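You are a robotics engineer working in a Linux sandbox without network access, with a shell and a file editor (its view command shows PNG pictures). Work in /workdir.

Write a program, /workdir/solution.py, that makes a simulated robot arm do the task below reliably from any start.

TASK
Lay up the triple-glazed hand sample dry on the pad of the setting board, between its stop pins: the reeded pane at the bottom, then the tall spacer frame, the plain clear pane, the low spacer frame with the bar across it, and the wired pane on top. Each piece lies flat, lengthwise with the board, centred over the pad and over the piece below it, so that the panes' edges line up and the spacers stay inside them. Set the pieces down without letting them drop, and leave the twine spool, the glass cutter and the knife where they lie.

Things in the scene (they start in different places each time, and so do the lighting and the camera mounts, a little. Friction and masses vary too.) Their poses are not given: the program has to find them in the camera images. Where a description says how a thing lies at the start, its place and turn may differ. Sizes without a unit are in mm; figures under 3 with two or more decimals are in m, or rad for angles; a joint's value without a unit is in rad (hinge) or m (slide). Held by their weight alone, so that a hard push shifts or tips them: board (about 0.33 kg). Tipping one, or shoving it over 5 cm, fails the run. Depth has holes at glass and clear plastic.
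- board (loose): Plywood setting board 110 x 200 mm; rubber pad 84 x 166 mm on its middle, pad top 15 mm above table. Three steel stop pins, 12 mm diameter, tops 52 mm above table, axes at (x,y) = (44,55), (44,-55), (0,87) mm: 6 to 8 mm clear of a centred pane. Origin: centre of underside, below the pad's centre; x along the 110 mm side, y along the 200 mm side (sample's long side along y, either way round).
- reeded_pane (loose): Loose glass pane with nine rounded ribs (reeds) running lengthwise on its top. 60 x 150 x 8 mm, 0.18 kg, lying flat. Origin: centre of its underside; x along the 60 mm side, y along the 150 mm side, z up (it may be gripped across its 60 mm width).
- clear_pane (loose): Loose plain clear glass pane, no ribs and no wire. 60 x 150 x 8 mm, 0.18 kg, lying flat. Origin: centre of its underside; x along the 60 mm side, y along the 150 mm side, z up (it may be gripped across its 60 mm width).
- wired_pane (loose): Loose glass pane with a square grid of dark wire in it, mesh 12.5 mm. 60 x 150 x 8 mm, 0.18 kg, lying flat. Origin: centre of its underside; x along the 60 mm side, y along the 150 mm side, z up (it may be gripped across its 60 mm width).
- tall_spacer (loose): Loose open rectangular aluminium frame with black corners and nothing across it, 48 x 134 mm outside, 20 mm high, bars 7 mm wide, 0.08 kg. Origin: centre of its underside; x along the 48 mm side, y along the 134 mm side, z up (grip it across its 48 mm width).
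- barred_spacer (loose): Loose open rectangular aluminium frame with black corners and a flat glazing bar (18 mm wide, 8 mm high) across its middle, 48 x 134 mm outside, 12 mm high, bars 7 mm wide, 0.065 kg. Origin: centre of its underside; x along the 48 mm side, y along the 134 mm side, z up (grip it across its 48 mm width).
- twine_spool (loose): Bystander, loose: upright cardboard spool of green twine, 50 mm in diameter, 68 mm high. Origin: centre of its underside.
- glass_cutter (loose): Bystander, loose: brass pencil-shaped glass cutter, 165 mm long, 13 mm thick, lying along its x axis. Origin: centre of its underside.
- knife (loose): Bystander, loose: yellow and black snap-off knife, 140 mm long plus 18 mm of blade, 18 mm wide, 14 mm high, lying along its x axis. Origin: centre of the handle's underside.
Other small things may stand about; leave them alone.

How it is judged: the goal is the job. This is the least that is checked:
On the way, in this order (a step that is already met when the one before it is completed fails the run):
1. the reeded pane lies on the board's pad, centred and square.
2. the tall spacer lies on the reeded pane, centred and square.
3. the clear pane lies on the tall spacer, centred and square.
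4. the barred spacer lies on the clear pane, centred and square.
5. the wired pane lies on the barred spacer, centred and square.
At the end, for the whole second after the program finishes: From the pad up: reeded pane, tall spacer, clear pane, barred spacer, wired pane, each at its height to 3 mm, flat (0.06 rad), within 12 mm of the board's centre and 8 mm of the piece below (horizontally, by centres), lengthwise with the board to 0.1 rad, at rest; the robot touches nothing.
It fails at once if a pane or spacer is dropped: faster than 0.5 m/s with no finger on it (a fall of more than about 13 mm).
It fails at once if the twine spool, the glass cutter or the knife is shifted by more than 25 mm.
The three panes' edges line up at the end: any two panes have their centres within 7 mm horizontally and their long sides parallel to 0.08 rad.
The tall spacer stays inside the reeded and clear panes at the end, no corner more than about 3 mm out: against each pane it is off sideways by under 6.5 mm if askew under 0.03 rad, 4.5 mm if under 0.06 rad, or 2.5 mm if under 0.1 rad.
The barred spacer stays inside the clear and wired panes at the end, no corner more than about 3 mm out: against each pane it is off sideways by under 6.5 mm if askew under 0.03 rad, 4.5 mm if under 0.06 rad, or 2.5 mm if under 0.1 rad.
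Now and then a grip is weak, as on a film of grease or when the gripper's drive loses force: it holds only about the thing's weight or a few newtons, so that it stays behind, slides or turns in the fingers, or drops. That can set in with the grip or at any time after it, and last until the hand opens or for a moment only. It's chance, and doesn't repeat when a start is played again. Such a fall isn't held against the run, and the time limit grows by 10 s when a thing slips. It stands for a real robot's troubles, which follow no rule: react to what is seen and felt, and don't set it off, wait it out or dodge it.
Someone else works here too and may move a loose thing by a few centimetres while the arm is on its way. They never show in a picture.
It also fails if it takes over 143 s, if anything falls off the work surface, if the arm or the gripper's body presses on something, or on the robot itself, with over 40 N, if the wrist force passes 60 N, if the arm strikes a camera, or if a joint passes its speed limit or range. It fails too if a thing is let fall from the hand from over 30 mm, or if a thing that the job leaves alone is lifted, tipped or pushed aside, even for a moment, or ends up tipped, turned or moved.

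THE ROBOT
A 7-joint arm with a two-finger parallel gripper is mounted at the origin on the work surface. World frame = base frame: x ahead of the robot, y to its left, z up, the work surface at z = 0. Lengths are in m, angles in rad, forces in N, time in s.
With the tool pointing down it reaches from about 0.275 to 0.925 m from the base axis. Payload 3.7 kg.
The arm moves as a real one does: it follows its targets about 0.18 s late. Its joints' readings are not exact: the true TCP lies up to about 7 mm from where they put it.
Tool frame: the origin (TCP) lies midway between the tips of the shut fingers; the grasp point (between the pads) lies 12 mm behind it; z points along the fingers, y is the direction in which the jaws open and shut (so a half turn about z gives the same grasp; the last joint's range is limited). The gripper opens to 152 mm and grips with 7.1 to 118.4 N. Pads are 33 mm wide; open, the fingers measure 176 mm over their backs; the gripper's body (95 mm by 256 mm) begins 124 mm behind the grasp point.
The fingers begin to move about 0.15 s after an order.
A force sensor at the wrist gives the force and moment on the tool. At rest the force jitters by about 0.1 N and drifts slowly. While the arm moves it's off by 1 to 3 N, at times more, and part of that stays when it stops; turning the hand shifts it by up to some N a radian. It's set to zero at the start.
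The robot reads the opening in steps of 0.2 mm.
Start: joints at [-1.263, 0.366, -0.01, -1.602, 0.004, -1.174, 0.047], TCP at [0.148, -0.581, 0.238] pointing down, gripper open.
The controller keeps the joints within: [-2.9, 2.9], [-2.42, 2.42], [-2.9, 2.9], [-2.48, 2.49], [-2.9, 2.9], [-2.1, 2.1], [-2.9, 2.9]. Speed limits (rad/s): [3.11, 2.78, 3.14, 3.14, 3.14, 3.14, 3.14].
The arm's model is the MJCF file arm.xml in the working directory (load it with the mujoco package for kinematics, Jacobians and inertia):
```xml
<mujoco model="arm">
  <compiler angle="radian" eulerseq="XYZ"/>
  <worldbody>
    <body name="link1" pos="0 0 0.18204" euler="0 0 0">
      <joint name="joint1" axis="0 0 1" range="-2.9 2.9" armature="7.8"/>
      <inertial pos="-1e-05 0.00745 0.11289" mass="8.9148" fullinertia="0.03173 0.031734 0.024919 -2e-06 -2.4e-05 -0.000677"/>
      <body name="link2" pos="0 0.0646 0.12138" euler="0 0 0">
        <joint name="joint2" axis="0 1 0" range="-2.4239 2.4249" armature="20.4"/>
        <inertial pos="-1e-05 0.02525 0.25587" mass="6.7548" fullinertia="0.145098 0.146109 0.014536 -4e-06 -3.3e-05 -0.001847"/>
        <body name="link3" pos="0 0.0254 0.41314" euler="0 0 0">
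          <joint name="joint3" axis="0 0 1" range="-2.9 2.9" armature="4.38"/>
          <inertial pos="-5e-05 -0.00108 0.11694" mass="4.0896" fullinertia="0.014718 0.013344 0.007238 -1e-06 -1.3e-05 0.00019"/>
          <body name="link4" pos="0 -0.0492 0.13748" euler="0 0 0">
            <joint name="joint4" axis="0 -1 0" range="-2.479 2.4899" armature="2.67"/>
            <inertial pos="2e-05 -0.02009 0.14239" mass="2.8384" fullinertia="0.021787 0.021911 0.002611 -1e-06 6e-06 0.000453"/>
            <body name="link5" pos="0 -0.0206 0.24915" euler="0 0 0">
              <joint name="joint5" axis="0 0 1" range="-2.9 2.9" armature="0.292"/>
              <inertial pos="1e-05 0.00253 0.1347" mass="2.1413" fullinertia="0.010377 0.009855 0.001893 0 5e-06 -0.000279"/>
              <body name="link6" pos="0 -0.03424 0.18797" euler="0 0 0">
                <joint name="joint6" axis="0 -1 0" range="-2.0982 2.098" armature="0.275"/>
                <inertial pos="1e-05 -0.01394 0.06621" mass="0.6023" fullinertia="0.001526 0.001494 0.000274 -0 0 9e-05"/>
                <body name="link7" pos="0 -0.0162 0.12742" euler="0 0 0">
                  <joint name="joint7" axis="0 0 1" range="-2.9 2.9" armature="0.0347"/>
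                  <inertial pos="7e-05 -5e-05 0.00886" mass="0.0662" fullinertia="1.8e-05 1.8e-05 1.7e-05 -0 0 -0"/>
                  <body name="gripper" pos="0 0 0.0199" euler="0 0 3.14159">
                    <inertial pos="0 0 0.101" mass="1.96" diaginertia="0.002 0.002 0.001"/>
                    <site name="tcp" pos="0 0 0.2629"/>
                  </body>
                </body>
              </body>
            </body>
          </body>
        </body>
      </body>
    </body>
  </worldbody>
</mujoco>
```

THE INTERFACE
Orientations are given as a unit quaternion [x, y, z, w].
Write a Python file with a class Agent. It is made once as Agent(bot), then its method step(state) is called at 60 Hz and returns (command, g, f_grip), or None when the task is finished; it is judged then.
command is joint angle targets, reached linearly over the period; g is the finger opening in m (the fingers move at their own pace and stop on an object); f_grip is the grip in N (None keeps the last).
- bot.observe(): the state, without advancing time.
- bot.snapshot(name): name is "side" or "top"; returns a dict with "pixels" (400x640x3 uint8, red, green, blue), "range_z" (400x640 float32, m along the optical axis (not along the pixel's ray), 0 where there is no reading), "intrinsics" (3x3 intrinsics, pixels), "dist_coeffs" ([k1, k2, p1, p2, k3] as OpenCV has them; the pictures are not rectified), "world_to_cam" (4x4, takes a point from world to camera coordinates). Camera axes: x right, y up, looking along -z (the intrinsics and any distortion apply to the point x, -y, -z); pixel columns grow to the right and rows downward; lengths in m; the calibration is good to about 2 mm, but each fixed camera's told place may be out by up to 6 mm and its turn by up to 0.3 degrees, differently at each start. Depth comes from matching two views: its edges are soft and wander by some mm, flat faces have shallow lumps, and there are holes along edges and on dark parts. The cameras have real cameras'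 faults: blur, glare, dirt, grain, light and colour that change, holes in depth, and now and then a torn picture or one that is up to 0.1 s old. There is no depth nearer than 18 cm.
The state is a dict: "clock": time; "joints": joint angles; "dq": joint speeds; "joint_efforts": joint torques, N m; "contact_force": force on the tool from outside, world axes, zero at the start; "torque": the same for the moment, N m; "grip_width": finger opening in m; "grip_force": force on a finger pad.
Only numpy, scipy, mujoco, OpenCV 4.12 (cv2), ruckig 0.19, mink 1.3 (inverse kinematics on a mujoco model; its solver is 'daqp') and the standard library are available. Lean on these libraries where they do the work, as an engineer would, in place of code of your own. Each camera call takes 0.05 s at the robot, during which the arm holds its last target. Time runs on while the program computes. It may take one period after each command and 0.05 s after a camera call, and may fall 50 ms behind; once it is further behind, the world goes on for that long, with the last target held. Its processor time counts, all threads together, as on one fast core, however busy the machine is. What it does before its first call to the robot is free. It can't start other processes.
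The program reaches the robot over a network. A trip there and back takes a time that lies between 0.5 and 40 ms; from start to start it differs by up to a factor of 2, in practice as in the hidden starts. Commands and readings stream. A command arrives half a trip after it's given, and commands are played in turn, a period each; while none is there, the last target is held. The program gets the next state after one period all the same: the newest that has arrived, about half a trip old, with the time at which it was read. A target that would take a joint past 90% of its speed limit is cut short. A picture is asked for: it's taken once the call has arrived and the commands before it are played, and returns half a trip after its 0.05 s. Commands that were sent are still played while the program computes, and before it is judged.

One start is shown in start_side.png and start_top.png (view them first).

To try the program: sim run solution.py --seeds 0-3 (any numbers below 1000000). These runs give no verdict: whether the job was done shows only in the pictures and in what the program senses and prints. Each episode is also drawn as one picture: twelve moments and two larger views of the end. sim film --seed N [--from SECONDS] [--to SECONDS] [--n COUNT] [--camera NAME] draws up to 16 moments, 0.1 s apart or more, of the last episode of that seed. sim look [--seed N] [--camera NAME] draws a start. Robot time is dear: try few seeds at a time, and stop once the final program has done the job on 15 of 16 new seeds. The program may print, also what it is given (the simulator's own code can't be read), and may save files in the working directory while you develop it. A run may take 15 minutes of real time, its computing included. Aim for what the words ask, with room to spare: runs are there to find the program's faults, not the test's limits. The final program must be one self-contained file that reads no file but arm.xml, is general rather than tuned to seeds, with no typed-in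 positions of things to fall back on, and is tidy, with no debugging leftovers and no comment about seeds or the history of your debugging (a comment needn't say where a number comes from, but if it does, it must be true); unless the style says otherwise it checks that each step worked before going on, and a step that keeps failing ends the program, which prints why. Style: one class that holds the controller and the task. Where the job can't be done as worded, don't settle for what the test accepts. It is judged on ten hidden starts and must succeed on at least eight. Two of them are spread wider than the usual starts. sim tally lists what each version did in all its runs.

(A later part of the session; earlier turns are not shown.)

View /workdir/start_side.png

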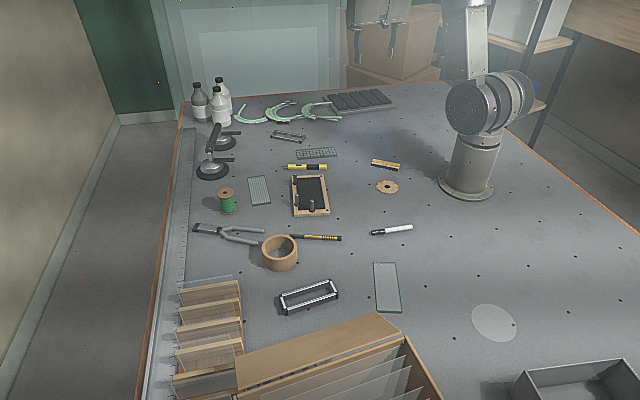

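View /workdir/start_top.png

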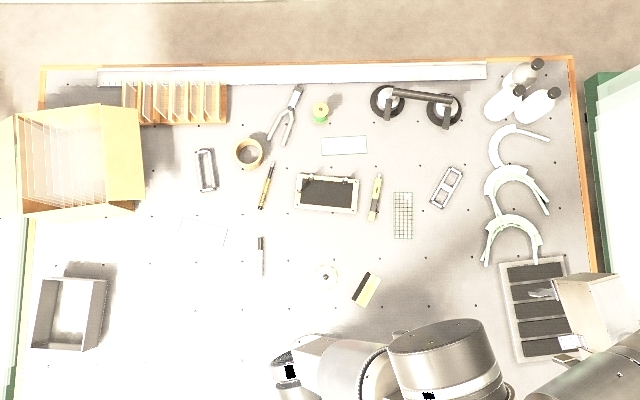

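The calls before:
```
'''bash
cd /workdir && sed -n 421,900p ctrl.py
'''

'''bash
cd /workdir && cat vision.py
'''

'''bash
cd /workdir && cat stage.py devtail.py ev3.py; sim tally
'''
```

```text

    # ------------------------------------------------------------------ calibrating the arm

    @staticmethod
    def field(xy):
        """How the affine correction's nine unknowns shift the hand at a place."""
        return np.kron(np.eye(3), np.r_[1, xy - BENCH_CENTRE[:2]])

    def hand(self, joints):
        """The hand's pose for some joint readings, and its derivatives by the calibration's unknowns."""
        self.data.qpos[:] = joints + self.errors[JOINTS]
        mujoco.mj_kinematics(self.model, self.data)
        mujoco.mj_comPos(self.model, self.data)
        linear, angular = np.zeros((2, 3, 7))
        mujoco.mj_jacSite(self.model, self.data, linear, angular, 0)
        position, axes = self.data.site_xpos[0], self.data.site_xmat[0].reshape(3, 3)
        slopes = np.zeros((4, len(PRIOR)))
        slopes[:, JOINTS], slopes[:3, FIELD] = np.vstack([linear, angular[2]]), self.field(position[:2])
        pose = np.r_[position + slopes[:3, FIELD] @ self.errors[FIELD], np.arctan2(axes[1, 1], axes[0, 1])]
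        return pose, slopes

    def uncertainty(self, place=None):
        """Standard deviation of the hand's pose, here or roughly at another place."""
        joints = np.array(self.state["joints"])
        if place is not None:
            joints[0] += np.arctan2(place[1], place[0]) - self.polar(self.pose)[1]
        slopes = self.hand(joints)[1]
        return np.sqrt(np.diag(slopes @ self.covariance @ slopes.T))

    def adopt_calibration(self):
        self.ik.update(self.command + self.errors[JOINTS])
        self.pose = self.hand(self.command)[0]

    def learn(self, surprise, slopes, noise):
        """Kalman update of the calibration."""
        gain = self.covariance @ slopes.T @ np.linalg.inv(slopes @ self.covariance @ slopes.T + noise)
        self.errors = self.errors + gain @ surprise
        self.covariance = self.covariance - gain @ slopes @ self.covariance
        self.adopt_calibration()

    def learn_height(self, z, noise):
        """The last touch was made with the finger tips at height z."""
        pose, slopes = self.hand(self.contact_joints)
        self.learn([z - pose[2]], slopes[2:3], noise ** 2)

    def forget(self, unknown, spread):
        self.errors[unknown] = self.covariance[unknown] = self.covariance[:, unknown] = 0
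        self.covariance[unknown, unknown] = spread ** 2

    @staticmethod
    def fit_noise(name):
        return np.diag([0.0005, 0.0005, 0.005] if name in PANES else [0.0012, 0.001, 0.015]) ** 2

    def piece_in_hand(self, joints):
        x, y, _, yaw = self.hand(joints)[0] + (0, 0, 0, self.errors[TWIST])
        return np.r_[(x, y) + turn(yaw) @ (0, self.errors[SLIDE]), yaw]

    def held_pose(self):
        """The held piece's expected pose and height."""
        return self.piece_in_hand(self.state["joints"]), self.hand(self.state["joints"])[0][2] - self.held.lift

    def learn_held_pose(self, pose, joints, covariance, rows=(0, 1, 2)):
        """Take in where the piece was for some joint readings: across, along and askew of the jaws."""
        expected = self.piece_in_hand(joints)
        axes = np.eye(3)
        axes[:2, :2] = turn(expected[2]).T
        slopes = axes @ self.hand(joints)[1][[0, 1, 3]]
        slopes[0, TWIST], slopes[1, SLIDE], slopes[2, TWIST] = -self.errors[SLIDE], 1, 1
        surprise, noise = offset(pose, expected), axes @ covariance @ axes.T
        spread = np.sqrt(np.diag(slopes @ self.covariance @ slopes.T + noise))
        if abs(surprise[1]) > 3.5 * spread[1]:
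            self.say(f"the piece has slid {surprise[1] * 1e3:+.1f} mm in the fingers")
            self.forget(SLIDE, PRIOR[SLIDE])
            surprise = offset(pose, self.piece_in_hand(joints))
        rows = [row for row in rows if row == 1 or abs(surprise[row]) < 4 * spread[row]]
        self.learn(surprise[rows], slopes[rows], noise[np.ix_(rows, rows)])

    def measure_held(self, views):
        """See the held pane and learn from where it is. Returns its pose and height."""
        name = self.held.name
        expected, z = self.held_pose()
        if self.held.shifted:
            if not self.stack:
                raise Retry("it has shifted in the fingers, and is set aside to be gripped afresh")
            return expected, z
        pose, score = self.search(views, name, expected, z, 0.018, [0])
        if score > GOOD_MATCH:
            pose, covariance = self.refine(views, name, pose, z, z_doubt=0.0008)
            self.learn_held_pose(pose, self.state["joints"], covariance + self.fit_noise(name))
        return pose, z

    # ------------------------------------------------------------------ moving

    @staticmethod
    def polar(pose):
        """Radius, bearing, height and wrist angle: moves are straight in these."""
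        bearing = np.arctan2(pose[1], pose[0])
        wrist = (bearing - pose[3] - np.pi / 2 + np.pi) % (2 * np.pi) - np.pi
        return np.array([np.hypot(pose[0], pose[1]), bearing, pose[2], wrist])

    @staticmethod
    def from_polar(polar):
        radius, bearing, z, wrist = polar
        return np.array([radius * np.cos(bearing), radius * np.sin(bearing), z, bearing - wrist - np.pi / 2])

    def hand_at(self, pose, z, for_piece=False):
        """The hand pose that puts the jaws, or the held piece, at a planar pose with the least wrist turn."""
        if pose is None:
            return np.r_[self.pose[:2], z, self.pose[3]]
        now = self.polar(self.pose)[3]
        wrists = [self.polar([*pose[:2], z, pose[2] + flip])[3] for flip in (0, np.pi)]
        yaw = pose[2] + np.pi * np.argmin([abs(w - now) + 10 * (abs(w) > WRIST_RANGE) for w in wrists])
        slide, twist = self.errors[[SLIDE, TWIST]] * for_piece
        return np.r_[pose[:2] - turn(yaw) @ (0, slide), z, yaw - twist]

    def safe_height(self, goal):
        """A height at which hand and load pass over everything on the way to a goal."""
        path = [self.from_polar(p)[:2] for p in np.linspace(self.polar(self.pose), self.polar(goal), 25)]
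        tall = self.obstacles[self.obstacles[:, 2] > 0.04]
        distance = cKDTree(path).query(tall[:, :2])[0]
        needs = np.r_[tall[distance < 0.1, 2], tall[distance < 0.15, 2] - BODY_UNDERSIDE, 0, 0, 0]
        return max(np.sort(needs)[-3] + 0.022, 0.085, (LEVEL[self.held.name] + 0.035) if self.held else 0)

    def travel(self, pose, for_piece=False):
        """Go to hover over a planar pose and come to rest."""
        goal = self.hand_at(pose, 0.0, for_piece)
        goal[2] = self.safe_height(goal)
        if goal[2] > self.pose[2] + 0.003:
            yield from self.move(self.hand_at(None, goal[2]))
        yield from self.move(goal)
        yield from self.settle()

    def send(self, pose):
        self.pose = np.array(pose)
        c, s = np.cos(pose[3]), np.sin(pose[3])
        axes = mink.SO3.from_matrix(np.array([[-s, c, 0], [c, s, 0], [0, 0, -1.0]]))
        position = self.pose[:3] - self.field(self.pose[:2]) @ self.errors[FIELD]
        self.hand_task.set_target(mink.SE3.from_rotation_and_translation(axes, position))
        for _ in range(2):
            self.ik.integrate_inplace(mink.solve_ik(self.ik, [self.hand_task, self.elbow_task], PERIOD, "daqp",
                                                    damping=1e-8, limits=self.ik_limits), PERIOD)
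        self.command = self.ik.q - self.errors[JOINTS]

    def move(self, goal, speed=0.6, push=2.5, guarded=True, checked=True):
        """A smooth move. It is broken off if the hand runs into something, or the load is lost."""
        start, goal = self.polar(self.pose), self.polar(goal)
        radius = max(start[0], goal[0])
        push = min(push, 1.5) if self.held else push
        planner, now, out = ruckig.Ruckig(4, PERIOD), ruckig.InputParameter(4), ruckig.OutputParameter(4)
        now.current_position, now.target_position = start, goal
        now.max_velocity = [speed, min(1.3 * speed / radius, 1.6), speed, 2.2]
        now.max_acceleration = [push, push / radius, push, 8.0]
        now.max_jerk = [15.0, 15.0 / radius, 15.0, 60.0]
        now.synchronization = ruckig.Synchronization.Phase
        lost, result = None, ruckig.Result.Working
        while result == ruckig.Result.Working:
            result = planner.update(now, out)
            out.pass_to_input(now)
            self.send(self.from_polar(out.new_position))
            yield
            if guarded and np.linalg.norm(self.forces[-1]) > 15:
                yield from self.back_off()
                raise Retry("the hand ran into something")
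            if checked and lost is None and self.load_is_lost():
                lost = self.held_pose()[0]
                now.control_interface = ruckig.ControlInterface.Velocity
                result = ruckig.Result.Working
        if lost is not None:
            self.note_loss(lost)

    def back_off(self):
        """Take the target back to where the arm really is, and a little higher."""
        goal = self.hand(self.state["joints"])[0] + (0, 0, 0.003, 0)
        for polar in np.linspace(self.polar(self.pose), self.polar(goal), 5)[1:]:
            self.send(self.from_polar(polar))
            yield

    def load_is_lost(self):
        """Watch the grip. Any flicker in it is noted, as the piece may then hang lower than it did."""
        if self.held is None:
            return False
        width = self.state["grip_width"]
        self.held.shifted |= abs(width - self.held.width) > 0.00035 or self.state["grip_force"] < 0.85 * GRIP_FORCE
        return width < self.opening + 0.004

    def note_loss(self, pose):
        self.things[self.held.name] = self.thing(pose, fell=True)
        self.held = None
        self.stack_in_doubt = True
        self.allowed_time += 10
        raise Retry("it slipped out of the fingers")

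    def wait(self, seconds, until=None):
        for _ in range(round(seconds / PERIOD)):
            if until is not None and until():
                return
            yield
            if self.load_is_lost():
                self.note_loss(self.held_pose()[0])

    def settle(self):
        yield from self.wait(0.2)
        yield from self.wait(0.5, until=lambda: np.abs(self.state["dq"]).max() < 0.008)

    def lower(self, creep_from, floor, speed=0.2):
        """Go straight down, easing off to a creep without stopping. Returns whether something was felt."""
        rate = 0.0
        at_rest = np.mean(self.forces, 0)[2]
        end = None
        while end is None or self.state["clock"] < end:
            to_go = max(self.pose[2] - creep_from, 0)
            slack = SIZE[self.held.name][2] / 2 if self.held else 0     # a load may hang lower than it was gripped
            wanted = TOUCH_SPEED + max(to_go / 1.0, (to_go - slack) / 0.2)
            rate = min(rate + 0.8 * PERIOD, speed, wanted)
            if self.pose[2] > floor:
                self.send(self.hand_at(None, max(self.pose[2] - rate * PERIOD, floor)))
            elif end is None:
                end = self.state["clock"] + 0.25
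            yield from self.wait(PERIOD)
            lately = np.median([force[2] for force in self.forces])
            felt = self.forces[-1][2] > min(lately, at_rest + 3) + 5.5 + 20 * rate
            self.contact_joints = np.array(self.state["joints"])
            if felt:
                self.contact_height = self.hand(self.contact_joints)[0][2]
                self.send(self.hand_at(None, self.contact_height))
                yield from self.wait(0.08)
                if self.forces[-1][2] > at_rest + 2.5:
                    return True
                rate, end = 0.0, None
        return False

    def hop(self, z):
        """Come to a height just above a touch. The joints stick too much to make so small a step directly."""
        yield from self.move(self.hand_at(None, z + 0.008), push=0.4, guarded=False)
        yield from self.wait(0.1)
        yield from self.move(self.hand_at(None, z), push=0.15, guarded=False)
        yield from self.wait(0.9, until=lambda: self.time_still > 0.3
                             and abs(self.hand(self.state["joints"])[0][2] - z) < 0.0006)
```

```text
    # ------------------------------------------------------------------ cameras

    @staticmethod
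    def make_camera(shot):
        rows, cols = shot["range_z"].shape
        pixels = np.dstack(np.meshgrid(np.arange(cols), np.arange(rows))).astype(np.float32)
        flat = cv2.undistortPoints(pixels.reshape(-1, 1, 2), shot["intrinsics"], shot["dist_coeffs"])
        flat = flat.reshape(rows, cols, 2)
        to_world = np.linalg.inv(shot["world_to_cam"])
        return Record(K=shot["intrinsics"], lens=shot["dist_coeffs"], scale=1.0,
                      R=to_world[:3, :3], eye=to_world[:3, 3],
                      rays=np.dstack([flat[..., 0], -flat[..., 1], -np.ones_like(flat[..., 0])]))

    @staticmethod
    def project(cam, xy, z):
        """Pixel positions of world points."""
        d = np.concatenate([xy, np.broadcast_to(z, xy.shape[:-1])[..., None]], -1) - cam.eye
        c = d @ cam.R
        x, y = -c[..., 0] / c[..., 2], c[..., 1] / c[..., 2]
        k1, k2, p1, p2, k3 = cam.lens
        r = x * x + y * y
        f = 1 + r * (k1 + r * (k2 + r * k3))
        return np.stack([cam.K[0, 0] * (x * f + 2 * p1 * x * y + p2 * (r + 2 * x * x)) + cam.K[0, 2],
                         cam.K[1, 1] * (y * f + 2 * p2 * x * y + p1 * (r + 2 * y * y)) + cam.K[1, 2]], -1)

    @staticmethod
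    def on_plane(cam, index, z):
        """Where the rays of some pixels meet a level plane."""
        rays = cam.rays[index] @ cam.R.T
        return cam.eye[:2] + rays[..., :2] * (z - cam.eye[2]) / rays[..., 2:]

    def look(self):
        """One view per camera, each merged from three pictures to get rid of torn ones and grain."""
        def median(a, b, c):
            return np.maximum(np.minimum(a, b), np.minimum(np.maximum(a, b), c))

        views = []
        for name in ("top", "side"):
            shots = [self.bot.snapshot(name) for _ in range(3)]
            if name not in self.cameras:
                self.cameras[name] = self.make_camera(shots[0])
            depths = [shot["range_z"] for shot in shots]
            count = sum((d > 0).astype(np.float32) for d in depths)
            middle, mean = median(*depths), sum(depths) / np.maximum(count, 1)
            view = Record(cam=self.cameras[name], hole=count < 1,
                          grey=median(*(cv2.cvtColor(shot["pixels"], cv2.COLOR_RGB2GRAY) for shot in shots)),
                          depth=np.where((np.abs(mean - middle) < 0.005) | (count < 2), mean, middle))
            view.glass = cv2.morphologyEx(view.hole.astype(np.uint8), cv2.MORPH_CLOSE,
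                                          np.ones((3, 3), np.uint8)) > 0
            views.append(self.add_heights(view))
        return views

    @staticmethod
    def add_heights(view):
        cam = view.cam
        rise = view.depth * (cam.rays @ (cam.scale * cam.R[2]).astype(np.float32))
        view.height = np.where(view.hole, 0, rise + cam.eye[2]).astype(np.float32)
        return view

    @staticmethod
    def hidden(view, z):
        """Pixels in which something above height z is in the way, with the depth holes around it."""
        return grow(view.height > z, 2) | (view.hole & grow(view.height > z + 0.15, 4, 12))

    def pixels_near(self, view, name, pose, z, margin):
        """Index of the pixels that see the plane z within a margin of a thing's footprint."""
        half = np.array(SIZE[name][:2]) / 2 + margin
        corners = pose[:2] + (half * [[1, 1], [1, -1], [-1, -1], [-1, 1]]) @ turn(pose[2]).T
        mask = np.zeros(view.hole.shape, np.uint8)
        cv2.fillConvexPoly(mask, np.round(self.project(view.cam, corners, z)).astype(np.int32), 1)
        return np.nonzero(mask)

    # ------------------------------------------------------------------ finding things

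    @staticmethod
    def render(cam, name, pose, z, local):
        """Cast rays at a thing through points of its half-height plane, given in its own frame.

        Returns the height of each hit and its kind of face, -1 for a miss.
        """
        eye = np.r_[(cam.eye[:2] - pose[:2]) @ turn(pose[2]), cam.eye[2] - z]
        dx, dy, dz = local[..., 0] - eye[0], local[..., 1] - eye[1], SIZE[name][2] / 2 - eye[2]
        ground = -eye[2] / dz
        nearest, face = np.full(dx.shape, ground), np.full(dx.shape, -1)
        for x, y, w, l, top, material in boxes(name):
            x0, x1 = (x - w / 2 - eye[0]) / dx, (x + w / 2 - eye[0]) / dx
            y0, y1 = (y - l / 2 - eye[1]) / dy, (y + l / 2 - eye[1]) / dy
            in_x, in_y, in_z = np.minimum(x0, x1), np.minimum(y0, y1), (top - eye[2]) / dz
            enter = np.maximum(np.maximum(in_x, in_y), in_z)
            hit = (enter < np.minimum(np.maximum(x0, x1), np.maximum(y0, y1))) & (enter < nearest)
            nearest[hit] = enter[hit]
            face[hit] = 3 * material + (enter == in_x)[hit] + 2 * (enter == in_y)[hit] if material == 0 \
                else 2 + material
        return eye[2] + nearest * dz, face

    @staticmethod
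    def relief(view, name, z):
        """How far each pixel stands above a thing's underside. Over glass a spacer has sharp edges."""
        if name in SPACERS and z == LEVEL[name]:
            return SIZE[name][2] * (~view.hole & (view.height > z - 0.002))
        return np.clip(view.height - z, -0.002, 0.025) * ~view.glass

    def search(self, views, name, centre, z, reach, yaws):
        """Match a thing's look in depth around a pose. Returns the best pose and its score, 0 to 1."""
        cell, margin = 0.003, 0.015 if name in PANES else 0.012
        w, l, h = SIZE[name]
        n = int((np.hypot(w, l) / 2 + margin) / cell)
        nx, ny = (np.broadcast_to(reach, 2) / cell).astype(int)

        def grid(a, b):
            return cell * np.dstack(np.meshgrid(np.arange(-a, a + 1), np.arange(-b, b + 1), indexing="ij"))

        maps = []
        for view in views:
            uv = self.project(view.cam, centre[:2] + grid(nx + n, ny + n), z + h / 2).astype(np.float32)
            seen, signal = ~self.hidden(view, z + 0.06 if name == "board" else z + 0.035), view.glass
            if name == "board":
                seen &= ~view.glass
            if name in PANES:
                for other in self.others(name):
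                    index = self.pixels_near(view, name, other.pose, other.z + 0.004, 0.02)
                    seen[index] &= self.outside(view.cam, other.pose, other.z, np.c_[index[1], index[0]]) > 0.8
            else:
                signal = self.relief(view, name, z)
            seen, signal = (cv2.remap(a.astype(np.float32), uv, None, cv2.INTER_LINEAR)
                            for a in (seen, seen * signal))
            maps.append((view.cam, seen, signal))
        places, template_grid = centre[:2] + grid(nx, ny), grid(n, n)
        free = np.ones(places.shape[:2], bool)
        for other in self.others(name):
            if abs(other.z - z) < 0.005:
                free &= np.linalg.norm(places - other.pose[:2], axis=-1) > 0.04
        best = (centre, 0.0)
        for yaw in centre[2] + np.asarray(yaws):
            local = template_grid @ turn(yaw)
            window = np.all(np.abs(local) < (w / 2 + margin, l / 2 + margin), -1).astype(np.float32)
            match = power = 0
            for cam, seen, signal in maps:
                height, face = self.render(cam, name, np.r_[centre[:2], yaw], z, local)
                if name in PANES or z == LEVEL.get(name):
                    model = cv2.GaussianBlur((face >= 0).astype(np.float32), (0, 0), 0.6) * (1 if name in PANES else h)
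                else:
                    model = np.minimum(cv2.GaussianBlur(height.astype(np.float32), (0, 0), 1.3), 0.025)
                match += 2 * cv2.matchTemplate(signal, model * window, cv2.TM_CCORR)
                power += (cv2.matchTemplate(signal ** 2, window, cv2.TM_CCORR)
                          + cv2.matchTemplate(seen, model ** 2 * window, cv2.TM_CCORR)
                          + (0.01 if name in PANES and z == LEVEL[name] else 0.05) * np.sum(model ** 2))
            score = free * match / power
            peak = np.unravel_index(np.argmax(score), score.shape)
            if score[peak] > best[1]:
                best = (np.r_[places[peak], yaw], float(score[peak]))
        return best

    def outside(self, cam, pose, z, pixels):
        """How far pixels lie outside a pane's silhouette, in pixels; negative inside it."""
        w, l, h = SIZE[PANES[0]]
        corners = pose[:2] + (np.array([[w, l], [w, -l], [-w, -l], [-w, l]] * 2) / 2) @ turn(pose[2]).T
        uv = self.project(cam, corners, z + np.repeat([0, h], 4))
        hull = uv[cv2.convexHull(uv.astype(np.float32), returnPoints=False).ravel()]
        sides = np.roll(hull, -1, 0) - hull
        normals = sides[:, ::-1] * (1, -1) / np.linalg.norm(sides, axis=1, keepdims=True)
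        return np.max(pixels @ normals.T - np.sum(normals * hull, 1), 1)

    def outline(self, view, pose, z, gate, others=()):
        """Points near a pane's silhouette where its hole in depth gives way to what lies behind."""
        rows, cols = self.pixels_near(view, PANES[0], pose, z + 0.004, 0.025)
        seen = ~self.hidden(view, z + 0.022)
        inside, behind = view.glass & seen, np.pad(~view.glass & seen, 1)
        points = []
        for step in np.array([(0, 1), (0, -1), (1, 0), (-1, 0)]):
            edge = inside[rows, cols] & behind[rows + 1 + step[1], cols + 1 + step[0]]
            here = np.c_[cols[edge], rows[edge]]
            outward = self.outside(view.cam, pose, z, here + step) > self.outside(view.cam, pose, z, here)
            points.append(here[outward] + step / 2)
        points = np.vstack(points)
        distance = np.abs(self.outside(view.cam, pose, z, points))
        keep = distance < gate
        for other, other_z in others:
            keep &= self.outside(view.cam, other, other_z, points) > 0.8
        return points[keep]

    def fit_pane(self, views, guess, z, others=(), z_doubt=0.0002):
        """Fit a pane's silhouette, leaving out the edges of other panes. Returns pose and covariance."""
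        start, spread = np.r_[guess, z], np.r_[FIT_SPREAD, z_doubt]

        def misfit(cam, p, uv):
            """Stray holes can only add to a silhouette, so points far outside it count for little."""
            distance = self.outside(cam, p[:3], p[3], uv)
            return 1.5 * np.where(distance > 0, 0.45 * np.arctan(distance / 0.45), distance)

        pose = start
        for gate in (3.5, 1.2):
            edges = [(view.cam, self.outline(view, pose[:3], pose[3], gate, others)) for view in views]
            fit = least_squares(
                lambda p: np.concatenate([misfit(cam, p, uv) for cam, uv in edges] + [(p - start) / spread]),
                pose, loss="cauchy", f_scale=0.75 * gate, x_scale=spread, xtol=1e-4, ftol=1e-4)
            pose = fit.x
        return pose[:3], np.linalg.inv(fit.jac.T @ fit.jac + np.diag(0.1 / spread ** 2))[:3, :3]

    def fit_mesh(self, views, pose, z):
        """Fit the wired pane by its wires, which show in depth and fray its silhouette on the stack."""
        wires = []
        for view in views:
            index = self.pixels_near(view, PANES[2], pose, z + MESH_HEIGHT, -0.005)
            wires.append(self.on_plane(view.cam, index, z + MESH_HEIGHT)[~view.hole[index]] - pose[:2])
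        wires = np.vstack(wires)
        yaws = pose[2] + np.linspace(-0.08, 0.08, 81)
        waves = np.array([np.exp(2j * np.pi * wires @ turn(yaw) / MESH).sum(0) for yaw in yaws])
        best = np.argmax(np.abs(waves).sum(1))
        if np.abs(waves[best]).min() < 0.15 * len(wires) + 5:
            return pose
        return np.r_[pose[:2] + turn(yaws[best]) @ np.angle(waves[best]) * MESH / (2 * np.pi), yaws[best]]

    def fit_solid(self, views, name, guess, z, covers=()):
        """Fit a spacer or the board to brightness and depth. Returns pose and covariance.

        Each kind of face may have any brightness. What the pane-sized covers hide is left out, and so
        is the board's outer edge, which its shadow would shift.
        """
        cell, margin = 0.0015, -0.004 if name == "board" else 0.016
        w, l, h = SIZE[name]
        on_glass = z == LEVEL.get(name)
        half = np.array([w, l]) / 2 + margin + 0.015
        local = np.dstack(np.meshgrid(*(np.arange(-a, a, cell) for a in half)))
        samples = []
        for view in views:
            index = self.pixels_near(view, name, guess, z + h / 2, margin)
            seen = ~self.hidden(view, z + h + 0.018)[index]
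            for cover, cover_z in covers:
                seen &= self.outside(view.cam, cover, cover_z, np.c_[index[1], index[0]]) > 1.5
            if seen.sum() < 100:
                continue
            index = (index[0][seen], index[1][seen])
            height, face = self.render(view.cam, name, guess, z, local)
            axes = self.project(view.cam, guess[:2] + np.vstack([(0, 0), cell * turn(guess[2]).T]), z)
            in_pixels = np.dstack(np.meshgrid(*[np.arange(-9, 10)] * 2)) @ (axes[1:] - axes[0])

            def blur(image, sigma):
                kernel = np.exp(-np.sum(in_pixels ** 2, -1) / (2 * sigma ** 2))
                return cv2.filter2D(image.astype(np.float32), -1, kernel / kernel.sum())

            lit = grow(view.grey < 250, 3)[index] & (not on_glass)
            samples.append(Record(
                xy=self.on_plane(view.cam, index, z + h / 2), noise=20.0, lit=lit, grey=view.grey[index][lit],
                height=self.relief(view, name, z)[index], ranged=~view.glass[index] | on_glass,
                layers=[h * blur(face >= 0, 0.6) if on_glass else blur(height, 1.2)]
                + [blur(face == k, 0.55) for k in range(5)]))
        if not samples:
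            return guess, np.diag(FIT_SPREAD ** 2)

        def misfit(sample, step):
            pose = guess + step * FIT_SPREAD
            xy = (sample.xy - pose[:2]) @ turn(pose[2])
            uv = ((xy + half) / cell).astype(np.float32)[None]
            height, *faces = (cv2.remap(layer, uv, None, cv2.INTER_LINEAR)[0] for layer in sample.layers)
            x, y = (xy / half).T
            basis = np.array([np.ones(len(x)), x, y, *faces]
                             + [faces[k] * shade for k in (0, 3) for shade in (x, y)])[:, sample.lit]
            paint = np.linalg.solve(basis @ basis.T + 0.1 * np.eye(len(basis)), basis @ sample.grey)
            return sample.grey - paint @ basis, (sample.height - height)[sample.ranged]

        def residuals(step):
            parts = [step]
            for sample in samples:
                grey, height = misfit(sample, step)
                parts += [np.arctan(grey / sample.noise / 2.5), height / h if on_glass else np.arctan(height / 0.008) / 3]
            return np.concatenate(parts)

        step = min(np.mgrid[-1:2, -1:2, 0:1].reshape(3, -1).T * 0.3, key=lambda s: np.sum(residuals(s) ** 2))
        for _ in range(5):
            for sample in samples:
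                grey = misfit(sample, step)[0]
                sample.noise = np.sqrt(9 + grey @ grey / max(len(grey), 1))
            here = residuals(step)
            jacobian = np.transpose([(residuals(step + e) - here) / 0.03 for e in 0.03 * np.eye(3)])
            covariance = np.linalg.inv(jacobian.T @ jacobian)
            change = np.clip(1.3 * covariance @ jacobian.T @ here, -0.3, 0.3)
            step = step - change
            if np.abs(change).max() < 0.02:
                break
        return guess + step * FIT_SPREAD, covariance * np.outer(FIT_SPREAD, FIT_SPREAD)

    def level_points(self, view):
        """A sample of the pixels that see the bench, as rays scaled by their depth."""
        sample = np.s_[::7, ::7]
        xy = self.on_plane(view.cam, sample, 0.0)
        near = np.all(np.abs(xy - BENCH_CENTRE[:2]) < BENCH_HALF, -1)
        relief = np.abs(view.height - cv2.resize(cv2.medianBlur(view.height[::8, ::8].copy(), 5),
                                                 view.height.shape[::-1]))
        near &= ~grow(view.hole | (relief > 0.008), 2)[sample] & (np.abs(view.height[sample]) < 0.02)
        return (view.cam.rays[sample] * view.depth[sample][..., None])[near]

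    def register(self, views, told, panes):
        """Correct the cameras' told poses so that both see a level bench and the same panes on it."""
        spread = np.array([0.003] * 3 + [0.0025] * 3 + [0.003])
        bench = [self.level_points(view) for view in views]
        edges = [[self.outline(view, self.fit_pane([view], pose, 0.0)[0], 0.0, 1.2) for pose in panes]
                 for view in views]

        def residuals(x):
            parts = [x[:14]]
            poses = np.reshape(panes, (-1, 3)) + x[14:].reshape(-1, 3) * (0.003, 0.003, 0.02)
            for k, view in enumerate(views):
                cam, error = view.cam, x[7 * k:7 * k + 7] * spread
                cam.eye, cam.scale = told[k][0] + error[:3], 1 + error[6]
                cam.R = Rotation.from_rotvec(error[3:6]).as_matrix() @ told[k][1]
                heights = cam.eye[2] + cam.scale * bench[k] @ cam.R[2]
                parts.append(np.arctan(heights / 0.003))
                parts += [self.outside(cam, pose, 0.0, uv) for pose, uv in zip(poses, edges[k])]
            return np.concatenate(parts)

        residuals(least_squares(residuals, np.zeros(14 + 3 * len(panes)), xtol=1e-3, ftol=1e-4).x)
        for view in views:
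            self.add_heights(view)

    def ribs(self, views, pose, z):
        """How far lengthwise stripes at the pitch of the reeds stand out of the noise on a pane."""
        power = np.zeros(len(REED_PITCHES))
        for view in views:
            index = self.pixels_near(view, PANES[0], pose, z + 0.007, -0.009)
            good = view.hole[index] & ~self.hidden(view, z + 0.022)[index]
            if good.sum() < 50:
                continue
            x, y = ((self.on_plane(view.cam, index, z + 0.007) - pose[:2]) @ turn(pose[2]))[good].T
            grey, shading = view.grey[index][good], np.c_[np.ones(len(x)), x, y, x * x, x * y, y * y]
            fine = grey - shading @ np.linalg.lstsq(shading, grey, rcond=None)[0]
            fine = np.clip(fine, *np.percentile(fine, [3, 97]))
            waves = np.exp(2j * np.pi * x / REED_PITCHES[:, None])
            power += np.abs(waves @ (fine - fine.mean())) ** 2 / (fine @ fine + 0.1 * len(fine))
        return power.max()

    def wires(self, views, pose):
        """The share of a pane's face that returns depth, which only wires do."""
        shares = []
        for view in views:
            index = self.pixels_near(view, PANES[0], pose, 0.004, -0.007)
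            shares.append(~view.hole[index][~self.hidden(view, 0.03)[index]])
        return np.concatenate(shares).mean()
```

```text

Dev=Agent
class Agent(Dev):
    done=set()
    def first_survey(s):
        Dev.first_survey(s)
        if 'swap' in CASES:
            s.things[PANES[0]],s.things[PANES[1]]=s.things[PANES[1]],s.things[PANES[0]];s.reeds_in_doubt=True
    def place(s,name):
        if name=='tall spacer' and 'board' in CASES and 'b' not in s.done:
            s.done.add('b')
            for n in ('board','reeded pane'):s.things[n].pose=s.things[n].pose+(.015,-.02,.1)
        if name in CASES and name not in s.done:
            s.done.add(name);ref,e,top=CASES[name];b=s.things[ref].pose
            pose=np.r_[b[:2]+turn(b[2])@e[:2],b[2]+e[2]]
            yield from s.travel(pose,True)
            yield from s.lower(top+s.held.lift+.003,0.001,.1)
            h=s.held;yield from s.release();s.opening+=.01
            yield from s.wait(.5);yield from s.move(s.hand_at(None,.1),speed=.2,push=.5,guarded=False)
            s.held=h;s.note_loss(pose+(.02,.02,0))
        yield from Dev.place(s,name)

import pickle, time, glob
np.set_printoptions(precision=1,suppress=True,linewidth=200)
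Base=Agent
U=1e3
class Agent(Base):
    def __init__(s,bot):
        s.rec=[];s.log=[];s.id='%d'%(time.time_ns()//1000%9000+1000);Base.__init__(s,bot);print('rec',s.id);s.dump()
    def dump(s): pickle.dump(s.log,open('/workdir/data/r%s.log'%s.id,'wb'))
    def look(s):
        V=Base.look(s)
        import copy
        pickle.dump(dict(t=s.state['clock'],V=[dict(grey=v.grey,hole=np.packbits(v.hole),depth=v.depth,cam={k:x for k,x in vars(v.cam).items() if k!='rays'}) for v in V],things=s.things,stack=s.stack,held=s.held,errors=s.errors,cov=s.covariance,state=s.state,pose=s.pose),open('/workdir/data/r%s_%02d.pkl'%(s.id,len(s.rec)),'wb'));s.rec.append(0)
        s.dump();return V
    def step(s,st):
        r=Base.step(s,st);s.log.append(np.r_[st['clock'],s.pose,st['contact_force'],st['torque'],st['grip_width'],st['grip_force'],s.opening,st['joints'],st['joint_efforts'],s.command,s.kick,s.hand(st['joints'])[0]])
        if np.linalg.norm(st['contact_force'])>25 and len(s.log)%3==0:pickle.dump(s.log[-200:],open('/workdir/data/r%sf.log'%s.id,'wb'))
        if r is None:s.dump();print('errors',s.errors*U)
        return r
    def learn(s,surprise,slopes,noise):
        sd=np.sqrt(np.diag(slopes@s.covariance@slopes.T+noise));s.say('   L%d learn %s sd %s'%(len(s.rec)-1,np.array(surprise)*U,sd*U));Base.learn(s,surprise,slopes,noise)
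    def find(s,V,n):
        s.best=[];t=Base.find(s,V,n)
        if len(s.best)>1 or s.best[0][1]<.8:s.say('  find L%d %s z %.3f %s'%(len(s.rec)-1,n,t.z,s.best))
        return t
    def locate(s,V,n,p,z,*a):
        r=Base.locate(s,V,n,p,z,*a);s.best=getattr(s,'best',[])+[(round(float(z),3),round(r[1],2))];return r
    def plan_grip(s,n,o):
        g=Base.plan_grip(s,n,o)
        if o is not s.obstacles:s.say('  grip %s at %s off %s open %.0f tight %d'%(n,s.things[n].pose*U,offset(g.pose,s.things[n].pose)[:2]*U,g.opening*U,g.tight))
        return g
from rep import *
import glob
class Bot:
    def __init__(s,sn): s.sn={n:[d for m,d in sn if m==n] for n in('top','side')};s.i=0
    def observe(s):return B().observe()
    def snapshot(s,n): s.i+=1;return s.sn[n][s.i%3]
def show(tag,a,V):
    C=np.array(BENCH_CENTRE);T=a.things;s=tag
    for n in SPACERS+('board',PANES[0]):
        a.things={};own=a.locate(V[:1],n,T[n].pose,0,.02,.15)[1]
        o=a.locate(V[:1],n,T[SPACERS[n==SPACERS[0]]].pose,0,.02,.15)[1] if n in SPACERS else 0
        a.things=dict(T)
        if n!='board':
            a.things['x']=T[n];globals()['SPACERS_']=0
            oth=a.others;a.others=lambda m:oth(m)+[T[n]];ru=a.locate(V[:1],n,C,0,BENCH_HALF,1.5)[1];del a.others
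        else: ru=0
        s+=' | %s %.2f swap %.2f else %.2f'%(n[:4],own,o,ru)
    a.things=T;print(s,'| ribs',[round(a.ribs(V,T[n].pose,0)) for n in PANES[:2]],'wires',[round(a.wires(V,T[n].pose),2) for n in PANES],flush=True)
for k in range(12):
    a=Agent(Bot(pickle.load(open('data/g%02d.pkl'%k,'rb'))['snaps']));a.first_survey();show('g%d'%k,a,a.look())
for f in sorted(glob.glob('data/r????_00.pkl'))[:]:
    r=f[6:10];a,V=load(r,1);_,V0=load(r,0)
    for v,w in zip(V0,V):v.cam=w.cam;a.add_heights(v)
    show(r,a,V0)
version 1, grab.py: 12 runs, on seeds 0-11; peak wrist force 0 N, highest fall 0 mm, largest shift of a thing to be left alone 0 mm
version 2, probe.py: 1 runs, on seeds 1; peak wrist force 60 N, highest fall 0 mm, largest shift of a thing to be left alone 0 mm
version 3, probe2.py: 1 runs, on seeds 1; peak wrist force 60 N, highest fall 0 mm, largest shift of a thing to be left alone 0 mm
version 4, dev.py: 1 runs, on seeds 1; peak wrist force 18 N, highest fall 0 mm, largest shift of a thing to be left alone 0 mm
version 5, probe3.py: 1 runs, on seeds 2; peak wrist force 4 N, highest fall 0 mm, largest shift of a thing to be left alone 0 mm
version 6, dev.py: 3 runs, on seeds 0,2-3; peak wrist force 16 N, highest fall 0 mm, largest shift of a thing to be left alone 0 mm
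version 7, dev.py: 6 runs, on seeds 4-9; peak wrist force 60 N, highest fall 1 mm, largest shift of a thing to be left alone 20 mm
version 8, dev.py: 6 runs, on seeds 5-6,8,10-12; peak wrist force 36 N, highest fall 0 mm, largest shift of a thing to be left alone 0 mm
version 9, dev.py: 8 runs, on seeds 12-19; peak wrist force 16 N, highest fall 0 mm, largest shift of a thing to be left alone 0 mm
version 10, sA.py: 1 runs, on seeds 14; peak wrist force 12 N, highest fall 1 mm, largest shift of a thing to be left alone 0 mm
version 11, sB.py: 1 runs, on seeds 15; peak wrist force 13 N, highest fall 0 mm, largest shift of a thing to be left alone 0 mm
version 12, sC.py: 1 runs, on seeds 14; peak wrist force 12 N, highest fall 0 mm, largest shift of a thing to be left alone 0 mm
The program as it stands hasn't run.
```

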